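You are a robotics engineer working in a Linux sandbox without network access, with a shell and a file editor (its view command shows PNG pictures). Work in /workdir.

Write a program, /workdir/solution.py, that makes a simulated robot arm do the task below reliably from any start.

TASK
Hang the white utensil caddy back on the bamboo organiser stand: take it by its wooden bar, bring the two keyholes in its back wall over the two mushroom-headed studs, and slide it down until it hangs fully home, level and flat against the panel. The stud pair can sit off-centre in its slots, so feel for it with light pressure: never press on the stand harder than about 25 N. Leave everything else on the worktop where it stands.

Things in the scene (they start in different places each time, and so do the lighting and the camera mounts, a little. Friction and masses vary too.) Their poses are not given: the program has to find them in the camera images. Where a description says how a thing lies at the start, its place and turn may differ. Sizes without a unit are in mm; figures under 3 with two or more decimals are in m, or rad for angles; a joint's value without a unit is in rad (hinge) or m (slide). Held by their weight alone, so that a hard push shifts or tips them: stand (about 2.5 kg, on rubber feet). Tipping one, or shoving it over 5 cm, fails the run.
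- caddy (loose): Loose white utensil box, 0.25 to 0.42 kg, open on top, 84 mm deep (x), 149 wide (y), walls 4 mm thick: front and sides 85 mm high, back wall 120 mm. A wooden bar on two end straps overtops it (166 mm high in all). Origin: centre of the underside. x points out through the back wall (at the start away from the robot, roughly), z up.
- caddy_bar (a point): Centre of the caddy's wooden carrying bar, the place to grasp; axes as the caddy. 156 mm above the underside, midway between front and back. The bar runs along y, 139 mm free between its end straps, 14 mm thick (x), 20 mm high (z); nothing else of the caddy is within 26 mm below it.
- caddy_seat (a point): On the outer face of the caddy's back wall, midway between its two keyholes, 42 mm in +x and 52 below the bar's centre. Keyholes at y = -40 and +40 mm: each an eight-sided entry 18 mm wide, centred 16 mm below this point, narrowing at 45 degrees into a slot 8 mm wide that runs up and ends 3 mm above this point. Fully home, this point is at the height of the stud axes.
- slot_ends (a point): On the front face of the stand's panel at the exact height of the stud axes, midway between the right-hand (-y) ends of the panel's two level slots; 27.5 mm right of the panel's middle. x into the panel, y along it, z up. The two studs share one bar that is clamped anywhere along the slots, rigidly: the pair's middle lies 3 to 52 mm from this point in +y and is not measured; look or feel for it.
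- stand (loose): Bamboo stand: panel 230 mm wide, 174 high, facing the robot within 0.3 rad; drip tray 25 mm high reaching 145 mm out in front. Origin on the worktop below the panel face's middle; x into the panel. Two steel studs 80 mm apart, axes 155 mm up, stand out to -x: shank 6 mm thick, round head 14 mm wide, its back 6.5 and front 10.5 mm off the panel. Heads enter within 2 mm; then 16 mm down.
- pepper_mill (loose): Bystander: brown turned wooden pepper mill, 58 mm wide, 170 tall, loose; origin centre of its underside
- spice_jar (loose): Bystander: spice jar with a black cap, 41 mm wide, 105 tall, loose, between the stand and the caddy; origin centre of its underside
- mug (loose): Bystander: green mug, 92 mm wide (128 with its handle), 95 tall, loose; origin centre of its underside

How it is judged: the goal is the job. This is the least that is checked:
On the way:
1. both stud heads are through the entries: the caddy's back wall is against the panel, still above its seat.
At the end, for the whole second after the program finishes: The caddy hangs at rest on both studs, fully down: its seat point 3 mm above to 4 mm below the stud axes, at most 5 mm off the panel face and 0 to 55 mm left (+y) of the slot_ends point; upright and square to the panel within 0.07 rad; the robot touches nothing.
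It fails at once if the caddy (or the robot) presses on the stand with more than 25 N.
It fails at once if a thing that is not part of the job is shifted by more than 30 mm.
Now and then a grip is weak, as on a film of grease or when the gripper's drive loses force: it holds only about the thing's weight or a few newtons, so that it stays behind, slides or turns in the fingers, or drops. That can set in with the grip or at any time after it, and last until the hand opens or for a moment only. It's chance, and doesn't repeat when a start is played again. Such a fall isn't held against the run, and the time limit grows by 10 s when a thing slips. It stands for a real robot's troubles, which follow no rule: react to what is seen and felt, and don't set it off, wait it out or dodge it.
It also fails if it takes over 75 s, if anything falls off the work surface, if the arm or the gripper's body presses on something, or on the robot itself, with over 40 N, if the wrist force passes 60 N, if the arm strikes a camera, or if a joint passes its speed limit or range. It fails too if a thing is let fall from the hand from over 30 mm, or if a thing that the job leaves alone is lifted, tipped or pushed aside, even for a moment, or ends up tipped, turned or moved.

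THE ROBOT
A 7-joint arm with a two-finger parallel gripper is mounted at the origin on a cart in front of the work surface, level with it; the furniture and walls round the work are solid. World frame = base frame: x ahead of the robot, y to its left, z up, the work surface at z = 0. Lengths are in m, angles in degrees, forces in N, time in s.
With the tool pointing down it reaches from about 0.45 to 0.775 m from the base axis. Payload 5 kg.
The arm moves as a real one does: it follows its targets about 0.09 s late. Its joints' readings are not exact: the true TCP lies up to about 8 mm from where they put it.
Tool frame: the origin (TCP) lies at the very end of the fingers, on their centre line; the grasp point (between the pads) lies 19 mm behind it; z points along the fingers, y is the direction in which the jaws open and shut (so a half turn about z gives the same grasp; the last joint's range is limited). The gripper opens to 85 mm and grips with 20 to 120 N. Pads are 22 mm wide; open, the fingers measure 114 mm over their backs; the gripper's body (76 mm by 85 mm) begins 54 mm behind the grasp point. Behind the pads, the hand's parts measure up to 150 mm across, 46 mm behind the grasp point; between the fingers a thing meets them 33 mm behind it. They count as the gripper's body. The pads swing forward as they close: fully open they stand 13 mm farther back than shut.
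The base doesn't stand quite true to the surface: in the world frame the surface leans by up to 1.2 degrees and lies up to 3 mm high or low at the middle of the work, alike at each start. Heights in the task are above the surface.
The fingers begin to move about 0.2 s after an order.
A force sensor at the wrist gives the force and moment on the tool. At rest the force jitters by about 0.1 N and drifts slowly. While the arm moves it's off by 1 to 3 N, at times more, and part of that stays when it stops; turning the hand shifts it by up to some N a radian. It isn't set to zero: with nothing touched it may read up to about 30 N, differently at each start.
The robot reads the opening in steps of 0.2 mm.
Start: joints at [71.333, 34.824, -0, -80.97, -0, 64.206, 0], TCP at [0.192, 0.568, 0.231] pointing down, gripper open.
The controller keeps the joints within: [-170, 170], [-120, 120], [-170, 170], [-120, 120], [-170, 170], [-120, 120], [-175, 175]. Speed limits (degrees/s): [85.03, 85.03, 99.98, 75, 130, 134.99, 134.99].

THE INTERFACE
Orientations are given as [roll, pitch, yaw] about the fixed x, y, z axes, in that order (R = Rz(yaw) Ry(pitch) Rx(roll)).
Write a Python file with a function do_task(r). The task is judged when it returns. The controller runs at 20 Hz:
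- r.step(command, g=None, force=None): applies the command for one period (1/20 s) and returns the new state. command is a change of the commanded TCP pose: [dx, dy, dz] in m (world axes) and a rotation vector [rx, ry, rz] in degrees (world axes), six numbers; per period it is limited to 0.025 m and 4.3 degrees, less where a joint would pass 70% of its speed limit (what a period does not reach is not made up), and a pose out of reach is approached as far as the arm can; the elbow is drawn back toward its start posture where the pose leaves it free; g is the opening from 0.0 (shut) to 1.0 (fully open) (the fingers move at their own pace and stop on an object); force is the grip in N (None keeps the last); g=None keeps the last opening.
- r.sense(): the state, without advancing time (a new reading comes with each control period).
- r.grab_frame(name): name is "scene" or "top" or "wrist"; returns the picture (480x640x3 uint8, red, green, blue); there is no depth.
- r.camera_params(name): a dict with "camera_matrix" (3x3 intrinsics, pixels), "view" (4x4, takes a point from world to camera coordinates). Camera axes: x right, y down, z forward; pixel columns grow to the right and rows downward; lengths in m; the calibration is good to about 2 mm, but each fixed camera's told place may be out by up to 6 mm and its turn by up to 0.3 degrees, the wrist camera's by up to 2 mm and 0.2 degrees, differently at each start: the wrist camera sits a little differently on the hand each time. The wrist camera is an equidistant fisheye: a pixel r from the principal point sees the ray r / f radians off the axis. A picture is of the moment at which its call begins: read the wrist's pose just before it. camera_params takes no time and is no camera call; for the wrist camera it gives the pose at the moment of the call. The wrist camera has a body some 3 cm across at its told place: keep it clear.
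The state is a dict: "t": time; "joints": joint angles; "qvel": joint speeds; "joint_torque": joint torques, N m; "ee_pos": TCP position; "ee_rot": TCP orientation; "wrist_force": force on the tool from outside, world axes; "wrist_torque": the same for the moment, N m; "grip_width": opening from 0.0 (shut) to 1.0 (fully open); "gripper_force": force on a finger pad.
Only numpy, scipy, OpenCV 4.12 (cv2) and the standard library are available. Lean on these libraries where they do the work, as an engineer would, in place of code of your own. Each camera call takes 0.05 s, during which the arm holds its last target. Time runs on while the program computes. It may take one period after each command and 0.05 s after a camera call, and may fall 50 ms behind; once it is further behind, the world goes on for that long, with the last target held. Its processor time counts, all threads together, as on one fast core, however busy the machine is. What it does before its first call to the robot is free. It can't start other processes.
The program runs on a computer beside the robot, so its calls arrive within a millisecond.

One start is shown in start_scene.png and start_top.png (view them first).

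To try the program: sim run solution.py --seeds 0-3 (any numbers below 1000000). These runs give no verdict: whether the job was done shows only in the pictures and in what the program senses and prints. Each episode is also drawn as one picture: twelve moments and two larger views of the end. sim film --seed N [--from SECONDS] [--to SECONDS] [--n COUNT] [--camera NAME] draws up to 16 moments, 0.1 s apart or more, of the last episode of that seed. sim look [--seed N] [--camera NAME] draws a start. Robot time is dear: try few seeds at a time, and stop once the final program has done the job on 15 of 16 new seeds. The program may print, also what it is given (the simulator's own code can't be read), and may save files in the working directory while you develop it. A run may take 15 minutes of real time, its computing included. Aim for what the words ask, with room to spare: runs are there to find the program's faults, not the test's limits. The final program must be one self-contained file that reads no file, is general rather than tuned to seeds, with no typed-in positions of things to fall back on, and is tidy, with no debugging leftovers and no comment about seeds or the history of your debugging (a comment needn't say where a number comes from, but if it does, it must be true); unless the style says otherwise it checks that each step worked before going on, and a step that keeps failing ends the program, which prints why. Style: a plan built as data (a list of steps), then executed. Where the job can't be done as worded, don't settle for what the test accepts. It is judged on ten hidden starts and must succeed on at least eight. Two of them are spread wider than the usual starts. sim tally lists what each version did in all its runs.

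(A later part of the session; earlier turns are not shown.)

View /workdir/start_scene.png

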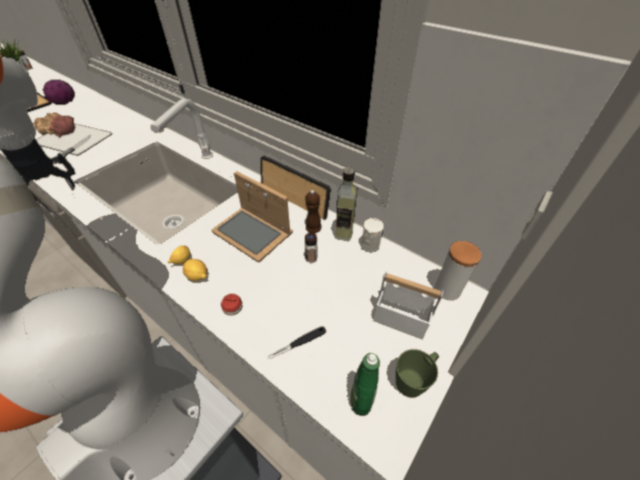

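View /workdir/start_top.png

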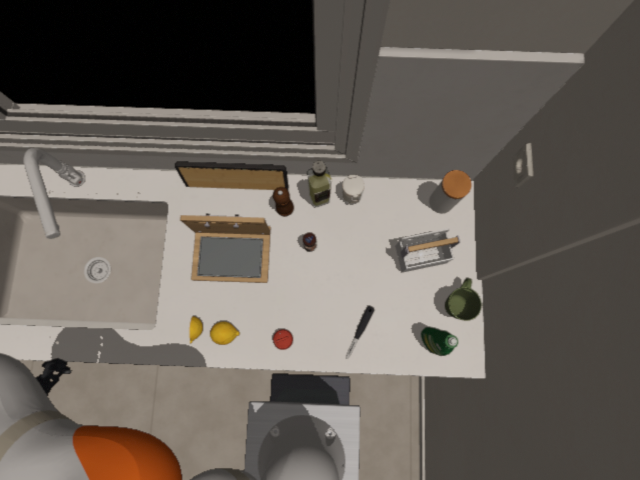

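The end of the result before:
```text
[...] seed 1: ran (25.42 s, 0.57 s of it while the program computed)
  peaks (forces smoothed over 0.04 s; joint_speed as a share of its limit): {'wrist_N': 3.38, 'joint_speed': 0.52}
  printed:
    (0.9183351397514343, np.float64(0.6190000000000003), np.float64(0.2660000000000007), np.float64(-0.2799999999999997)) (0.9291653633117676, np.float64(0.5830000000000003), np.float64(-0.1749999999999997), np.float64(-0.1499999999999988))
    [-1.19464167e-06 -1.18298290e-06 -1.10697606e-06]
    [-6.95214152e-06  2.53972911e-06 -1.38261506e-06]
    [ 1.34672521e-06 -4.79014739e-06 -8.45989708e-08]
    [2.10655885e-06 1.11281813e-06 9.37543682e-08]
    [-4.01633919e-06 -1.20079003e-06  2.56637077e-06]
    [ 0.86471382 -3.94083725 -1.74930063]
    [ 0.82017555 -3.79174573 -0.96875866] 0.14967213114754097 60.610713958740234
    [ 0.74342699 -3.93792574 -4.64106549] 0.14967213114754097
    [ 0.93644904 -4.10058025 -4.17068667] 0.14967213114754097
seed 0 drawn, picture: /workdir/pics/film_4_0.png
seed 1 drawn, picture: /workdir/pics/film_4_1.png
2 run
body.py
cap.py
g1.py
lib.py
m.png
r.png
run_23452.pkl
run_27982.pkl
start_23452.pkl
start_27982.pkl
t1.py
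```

```bash
cd /workdir; python3 -c "
import cv2,numpy as np,pickle
for f in ['23452','27982']:
  rec,log,st,b=pickle.load(open('dev/run_%s.pkl'%f,'rb'))
  ims=[cv2.putText(r[1][...,::-1].copy(),r[0],(10,20),0,.7,(0,0,255),2) for r in rec[1:]]
  cv2.imwrite('dev/w%s.png'%f,np.vstack([np.hstack(ims[i:i+3]) for i in range(0,12,3)]))
  if f=='23452':
    for s,p,R in log[-260::4]: print(round(s['t'],2),np.round(s['ee_pos'],4),np.round(s['wrist_force'],2),round(s['grip_width'],3),round(s['gripper_force'],1))
"
```

View /workdir/dev/w27982.png

View /workdir/dev/w23452.png

```text
9.4 [ 0.5555 -0.1043  0.27  ] [ 0.88  3.59 -6.26] 0.999 0.0
9.6 [ 0.5602 -0.1179  0.27  ] [ 2.81  3.2  -6.36] 0.999 0.0
9.8 [ 0.5618 -0.1225  0.2652] [ 1.49  5.47 -4.37] 0.999 0.0
10.0 [ 0.5647 -0.1349  0.2307] [ 1.82  5.39 -9.01] 0.999 0.0
10.2 [ 0.5661 -0.1423  0.2103] [ 1.7   4.18 -8.28] 0.999 0.0
10.4 [ 0.5663 -0.1424  0.21  ] [ 1.73  4.24 -7.27] 0.999 0.0
10.65 [ 0.5671 -0.1413  0.21  ] [ 0.88  1.84 -6.82] 0.999 0.0
10.85 [ 0.5834 -0.1174  0.2101] [ 0.69  2.39 -8.3 ] 0.999 0.0
11.05 [ 0.604  -0.0863  0.21  ] [ 4.53  6.81 -7.27] 0.999 0.0
11.25 [ 0.607 -0.082  0.21 ] [ 1.64  4.13 -7.42] 0.999 0.0
11.45 [ 0.607 -0.082  0.21 ] [ 1.45  4.17 -7.48] 0.999 0.0
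11.7 [ 0.607 -0.082  0.21 ] [ 1.54  4.09 -7.65] 0.999 0.0
11.9 [ 0.607 -0.082  0.21 ] [ 1.66  4.11 -7.55] 0.692 0.0
12.1 [ 0.607 -0.082  0.21 ] [ 1.57  4.05 -7.45] 0.55 0.0
12.3 [ 0.6071 -0.082   0.2059] [ 1.43  4.53 -6.98] 0.55 0.0
12.5 [ 0.6071 -0.082   0.1931] [ 1.64  5.14 -7.08] 0.55 0.0
12.7 [ 0.607  -0.082   0.1748] [ 1.5   3.28 -7.18] 0.55 0.0
12.9 [ 0.607  -0.082   0.1564] [ 1.59  4.33 -7.99] 0.55 0.0
13.1 [ 0.6069 -0.082   0.1433] [ 2.03  4.83 -8.04] 0.55 0.0
13.3 [ 0.6069 -0.082   0.139 ] [ 1.82  4.03 -7.73] 0.55 0.0
13.5 [ 0.607 -0.082  0.139] [ 1.68  4.15 -7.27] 0.55 0.0
13.75 [ 0.607 -0.082  0.139] [ 1.45  4.16 -7.2 ] 0.55 0.0
13.95 [ 0.607 -0.082  0.139] [-1.03  2.88 -5.72] 0.22 0.7
14.15 [ 0.6069 -0.082   0.1389] [ 1.46  4.24 -8.76] 0.15 60.7
14.35 [ 0.6069 -0.082   0.1389] [ 1.37  4.04 -8.58] 0.159 17.6
14.55 [ 0.6069 -0.082   0.1389] [ 1.3   4.15 -8.62] 0.159 17.2
14.75 [ 0.6069 -0.082   0.1389] [ 1.28  4.01 -8.66] 0.159 17.2
15.0 [ 0.6069 -0.082   0.1397] [ 1.24  3.87 -9.37] 0.159 16.8
15.2 [ 0.6069 -0.082   0.1473] [ 1.54  3.69 -9.02] 0.159 13.1
15.4 [ 0.6069 -0.082   0.163 ] [ 1.5   3.69 -8.37] 0.144 16.0
15.6 [ 0.607  -0.082   0.1855] [ 2.6   3.57 -7.5 ] 0.0 0.0
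15.8 [ 0.607  -0.082   0.2128] [ 2.12  4.88 -7.5 ] 0.0 0.0
16.0 [ 0.607  -0.082   0.2423] [ 1.6   4.32 -6.6 ] 0.0 0.0
16.2 [ 0.6071 -0.082   0.2716] [ 1.69  3.62 -8.22] 0.0 0.0
16.4 [ 0.6071 -0.082   0.2979] [ 0.64  3.46 -6.61] 0.0 0.0
16.6 [ 0.6071 -0.082   0.3191] [ 1.36  3.9  -7.01] 0.0 0.0
16.8 [ 0.607  -0.082   0.3331] [ 2.13  4.51 -6.9 ] 0.0 0.0
17.0 [ 0.607  -0.082   0.3387] [ 1.8   4.05 -7.06] 0.0 0.0
17.2 [ 0.607 -0.082  0.339] [ 1.88  4.06 -7.3 ] 0.0 0.0
17.45 [ 0.607 -0.082  0.339] [ 1.8   4.07 -7.38] 0.0 0.0
17.65 [ 0.6056 -0.0786  0.339 ] [ 2.1   4.23 -7.96] 0.0 0.0
17.85 [ 0.601  -0.0667  0.339 ] [ 2.59  4.38 -7.73] 0.0 0.0
18.05 [ 0.5933 -0.0469  0.3391] [ 1.42  3.69 -7.02] 0.0 0.0
18.25 [ 0.5829 -0.0203  0.3392] [ 0.58  2.77 -8.21] 0.0 0.0
18.45 [0.5705 0.0115 0.3393] [ 1.09  4.24 -7.29] 0.0 0.0
18.65 [0.5568 0.0467 0.3394] [ 1.36  4.82 -8.64] 0.0 0.0
18.85 [0.5425 0.0833 0.3396] [ 1.31  5.85 -7.91] 0.0 0.0
19.05 [0.5284 0.1192 0.3397] [ 1.45  3.88 -7.14] 0.0 0.0
19.25 [0.5155 0.1521 0.3398] [-0.04  4.4  -7.15] 0.0 0.0
19.45 [0.5045 0.1803 0.3399] [ 1.15  5.62 -7.2 ] 0.0 0.0
19.65 [0.496  0.2021 0.3399] [ 2.12  5.55 -7.16] 0.0 0.0
19.85 [0.4904 0.2162 0.34  ] [ 1.57  4.28 -8.04] 0.0 0.0
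20.05 [0.4882 0.2219 0.34  ] [ 2.01  4.56 -7.41] 0.0 0.0
20.25 [0.4881 0.2221 0.3351] [ 1.99  4.32 -6.75] 0.0 0.0
20.45 [0.4882 0.2221 0.3192] [ 1.73  4.99 -6.79] 0.0 0.0
20.65 [0.4882 0.2221 0.2947] [ 2.6   3.88 -7.32] 0.0 0.0
20.85 [0.4882 0.2221 0.2661] [ 2.46  3.98 -6.41] 0.0 0.0
21.05 [0.4881 0.2221 0.239 ] [ 1.6   4.4  -7.49] 0.0 0.0
21.25 [0.4881 0.2221 0.218 ] [ 3.26  4.42 -7.47] 0.0 0.0
21.45 [0.488  0.2221 0.2072] [ 2.27  4.42 -7.9 ] 0.0 0.0
21.65 [0.4881 0.2221 0.206 ] [ 2.35  4.79 -7.33] 0.0 0.0
21.85 [0.4881 0.2221 0.206 ] [ 2.39  4.57 -7.32] 0.0 0.0
22.1 [0.4918 0.2211 0.206 ] [ 1.73  4.27 -6.6 ] 0.0 0.0
22.3 [0.5    0.2186 0.206 ] [ 2.9   4.74 -7.35] 0.0 0.0
22.5 [0.5006 0.2185 0.206 ] [ 2.23  4.66 -7.31] 0.0 0.0
```

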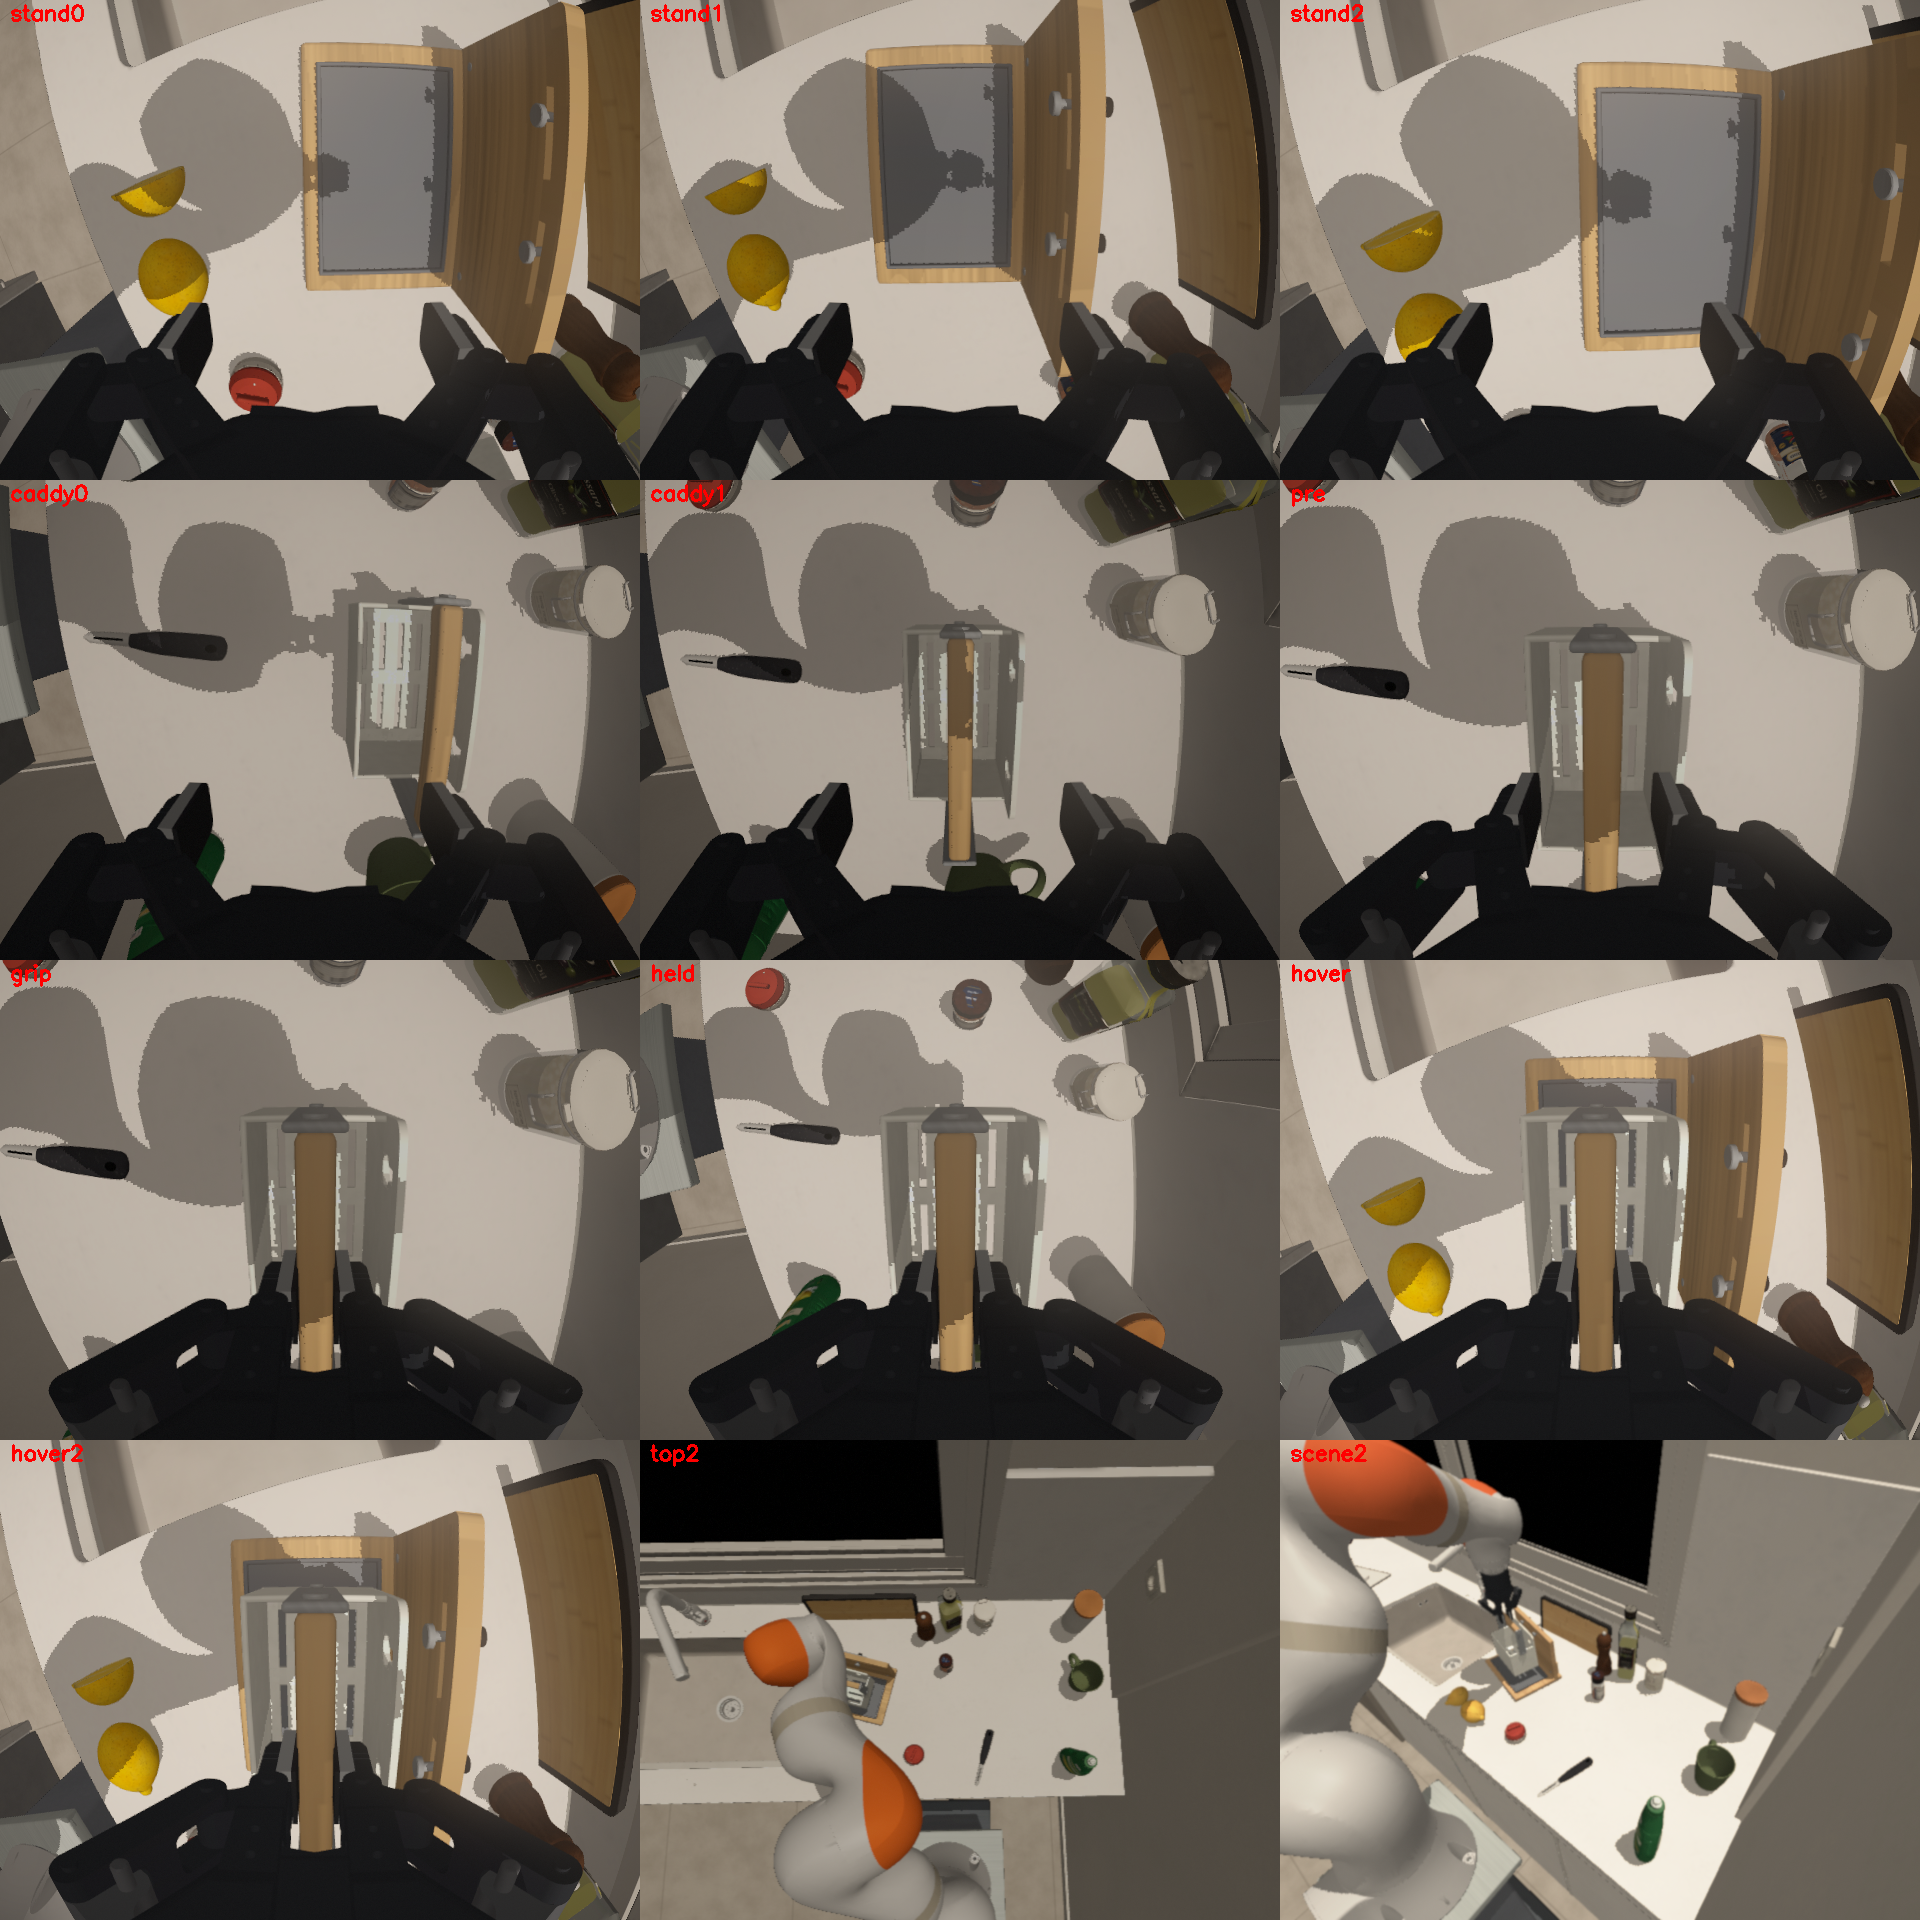

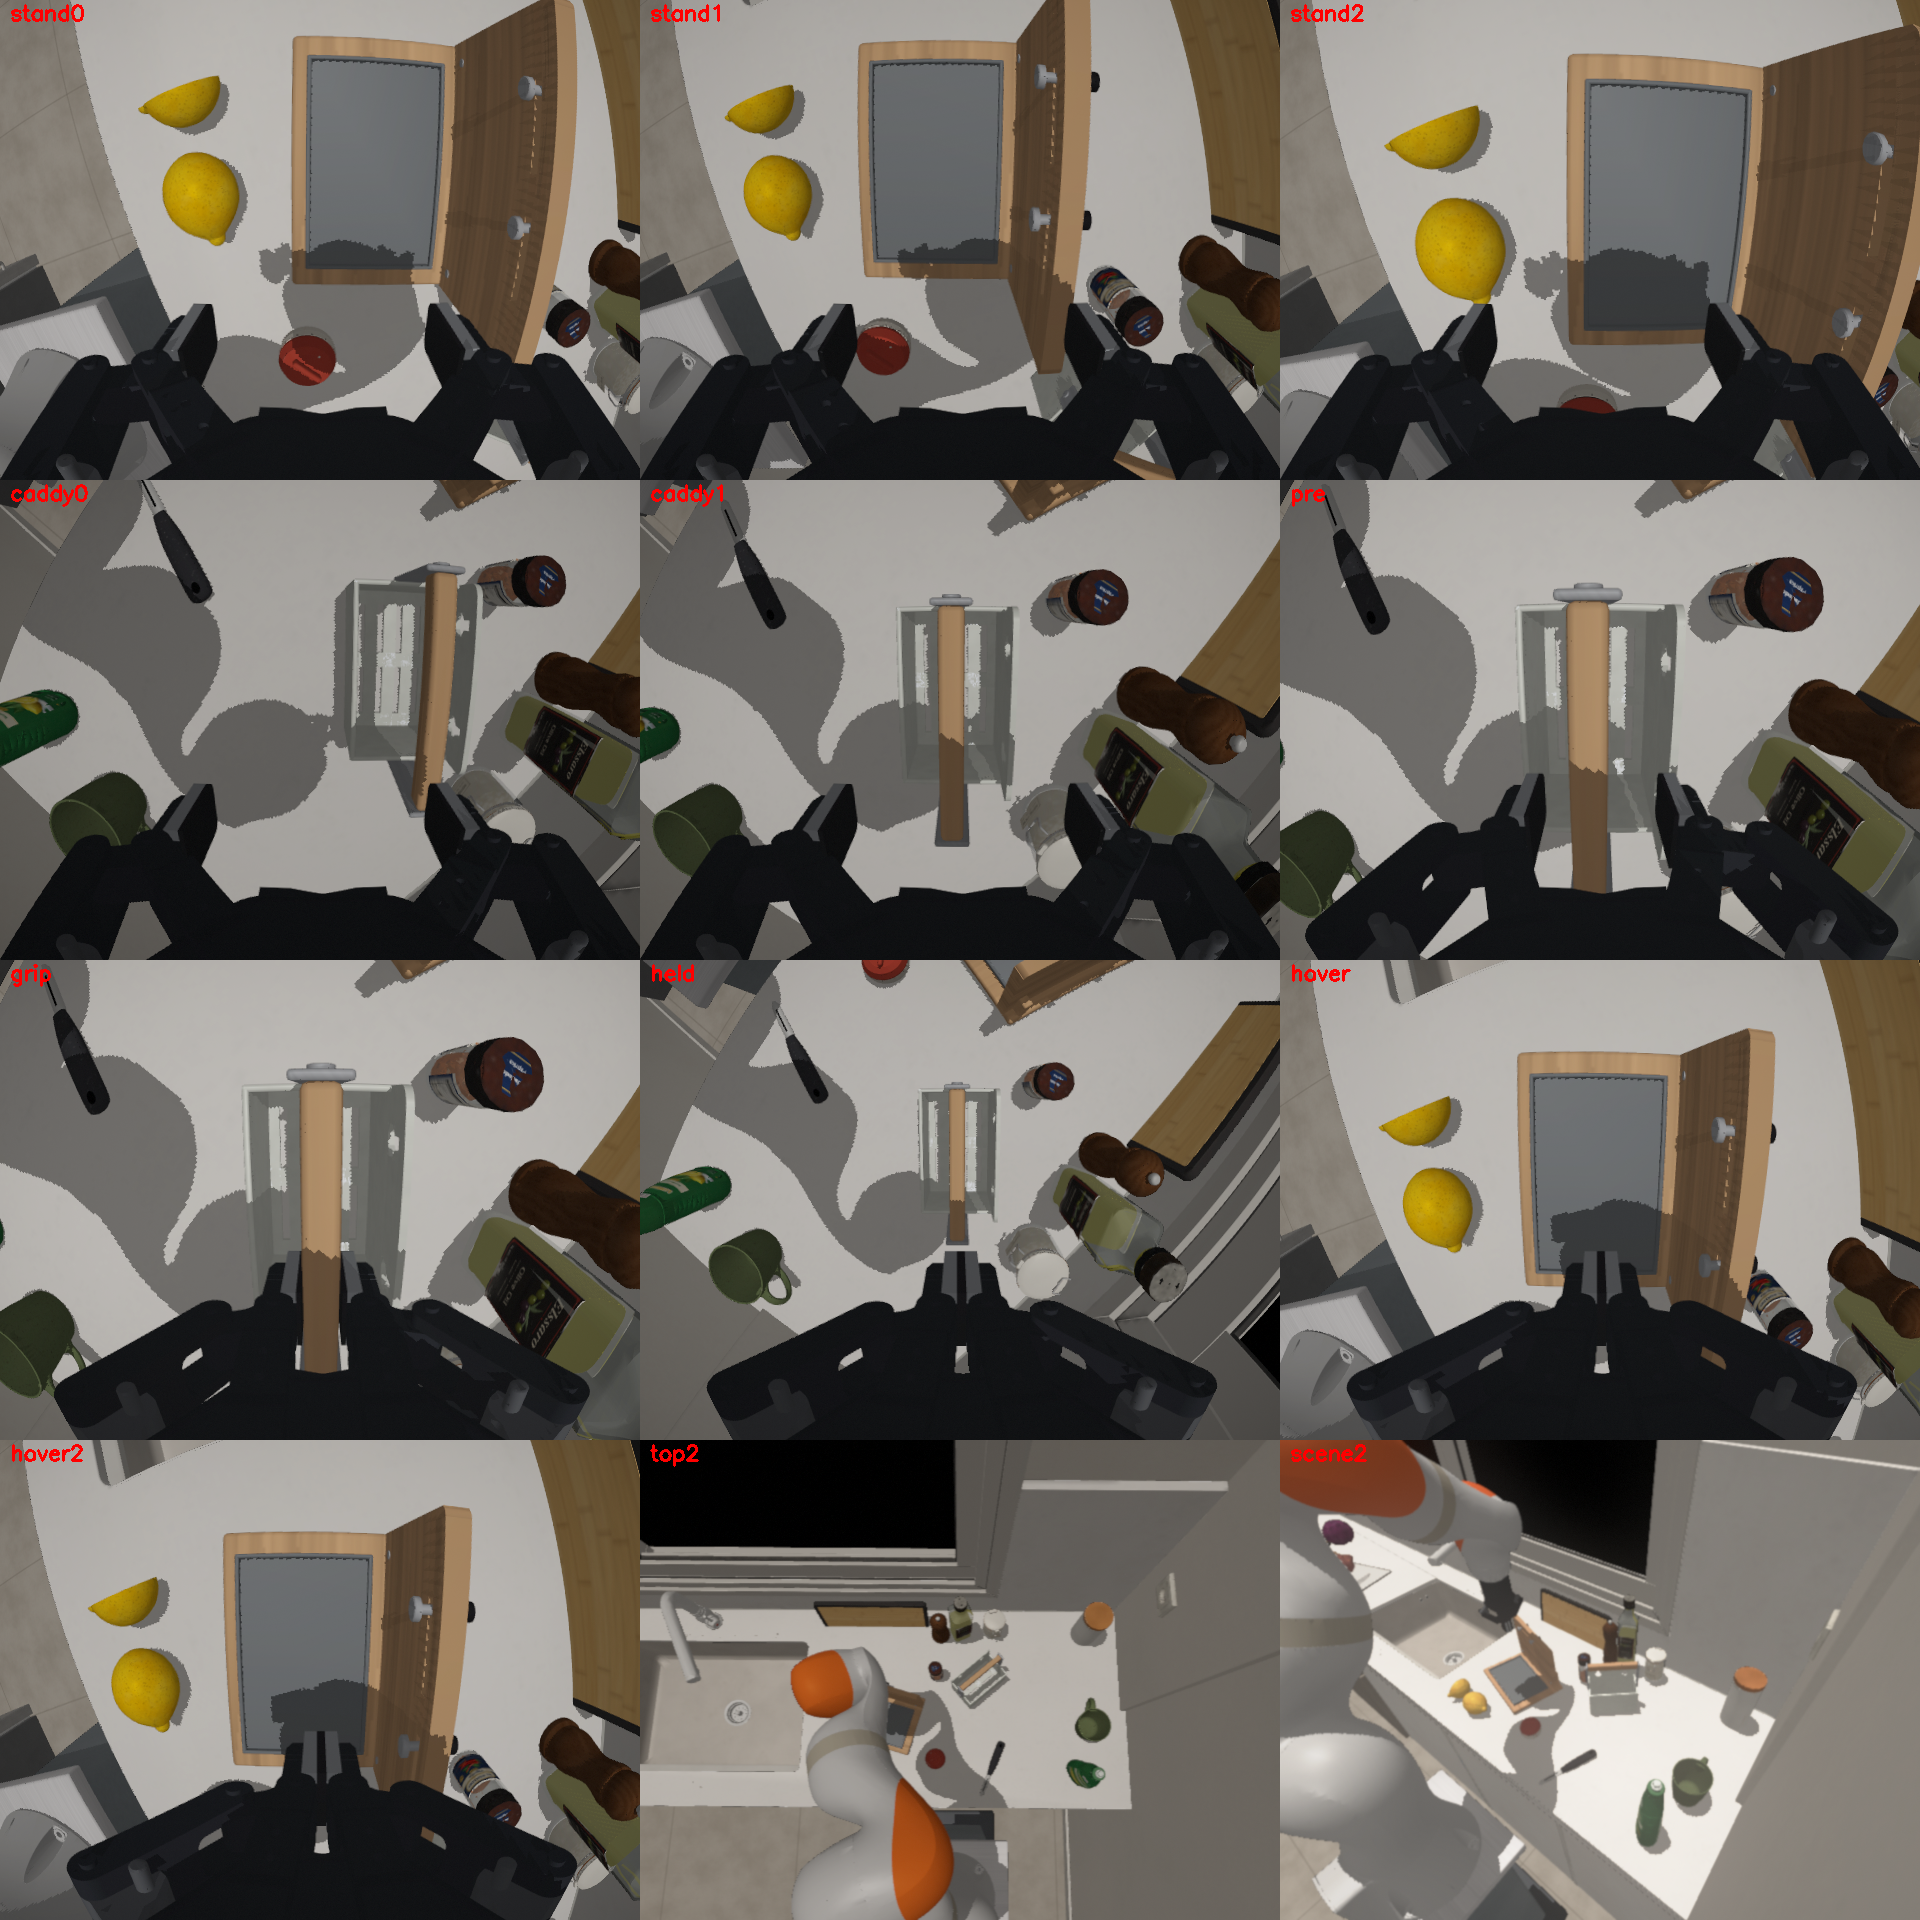

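```bash
cd /workdir; python3 -c "
import cv2,numpy as np,pickle
o=[]
for f in ['23452','27982']:
  rec,log,st,b=pickle.load(open('dev/run_%s.pkl'%f,'rb'))
  d={r[0]:r[1][...,::-1] for r in rec}
  z=lambda im,x,y,w,h,k:cv2.resize(im[y:y+h,x:x+w],None,fx=k,fy=k,interpolation=cv2.INTER_CUBIC)
  o.append(np.hstack([z(d['grip'],230,90,200,230,4),z(d['stand0'],440,20,160,230,4),z(d['stand1'],370,30,120,230,4)]))
cv2.imwrite('dev/m.png',np.vstack(o))
"
```

View /workdir/dev/m.png

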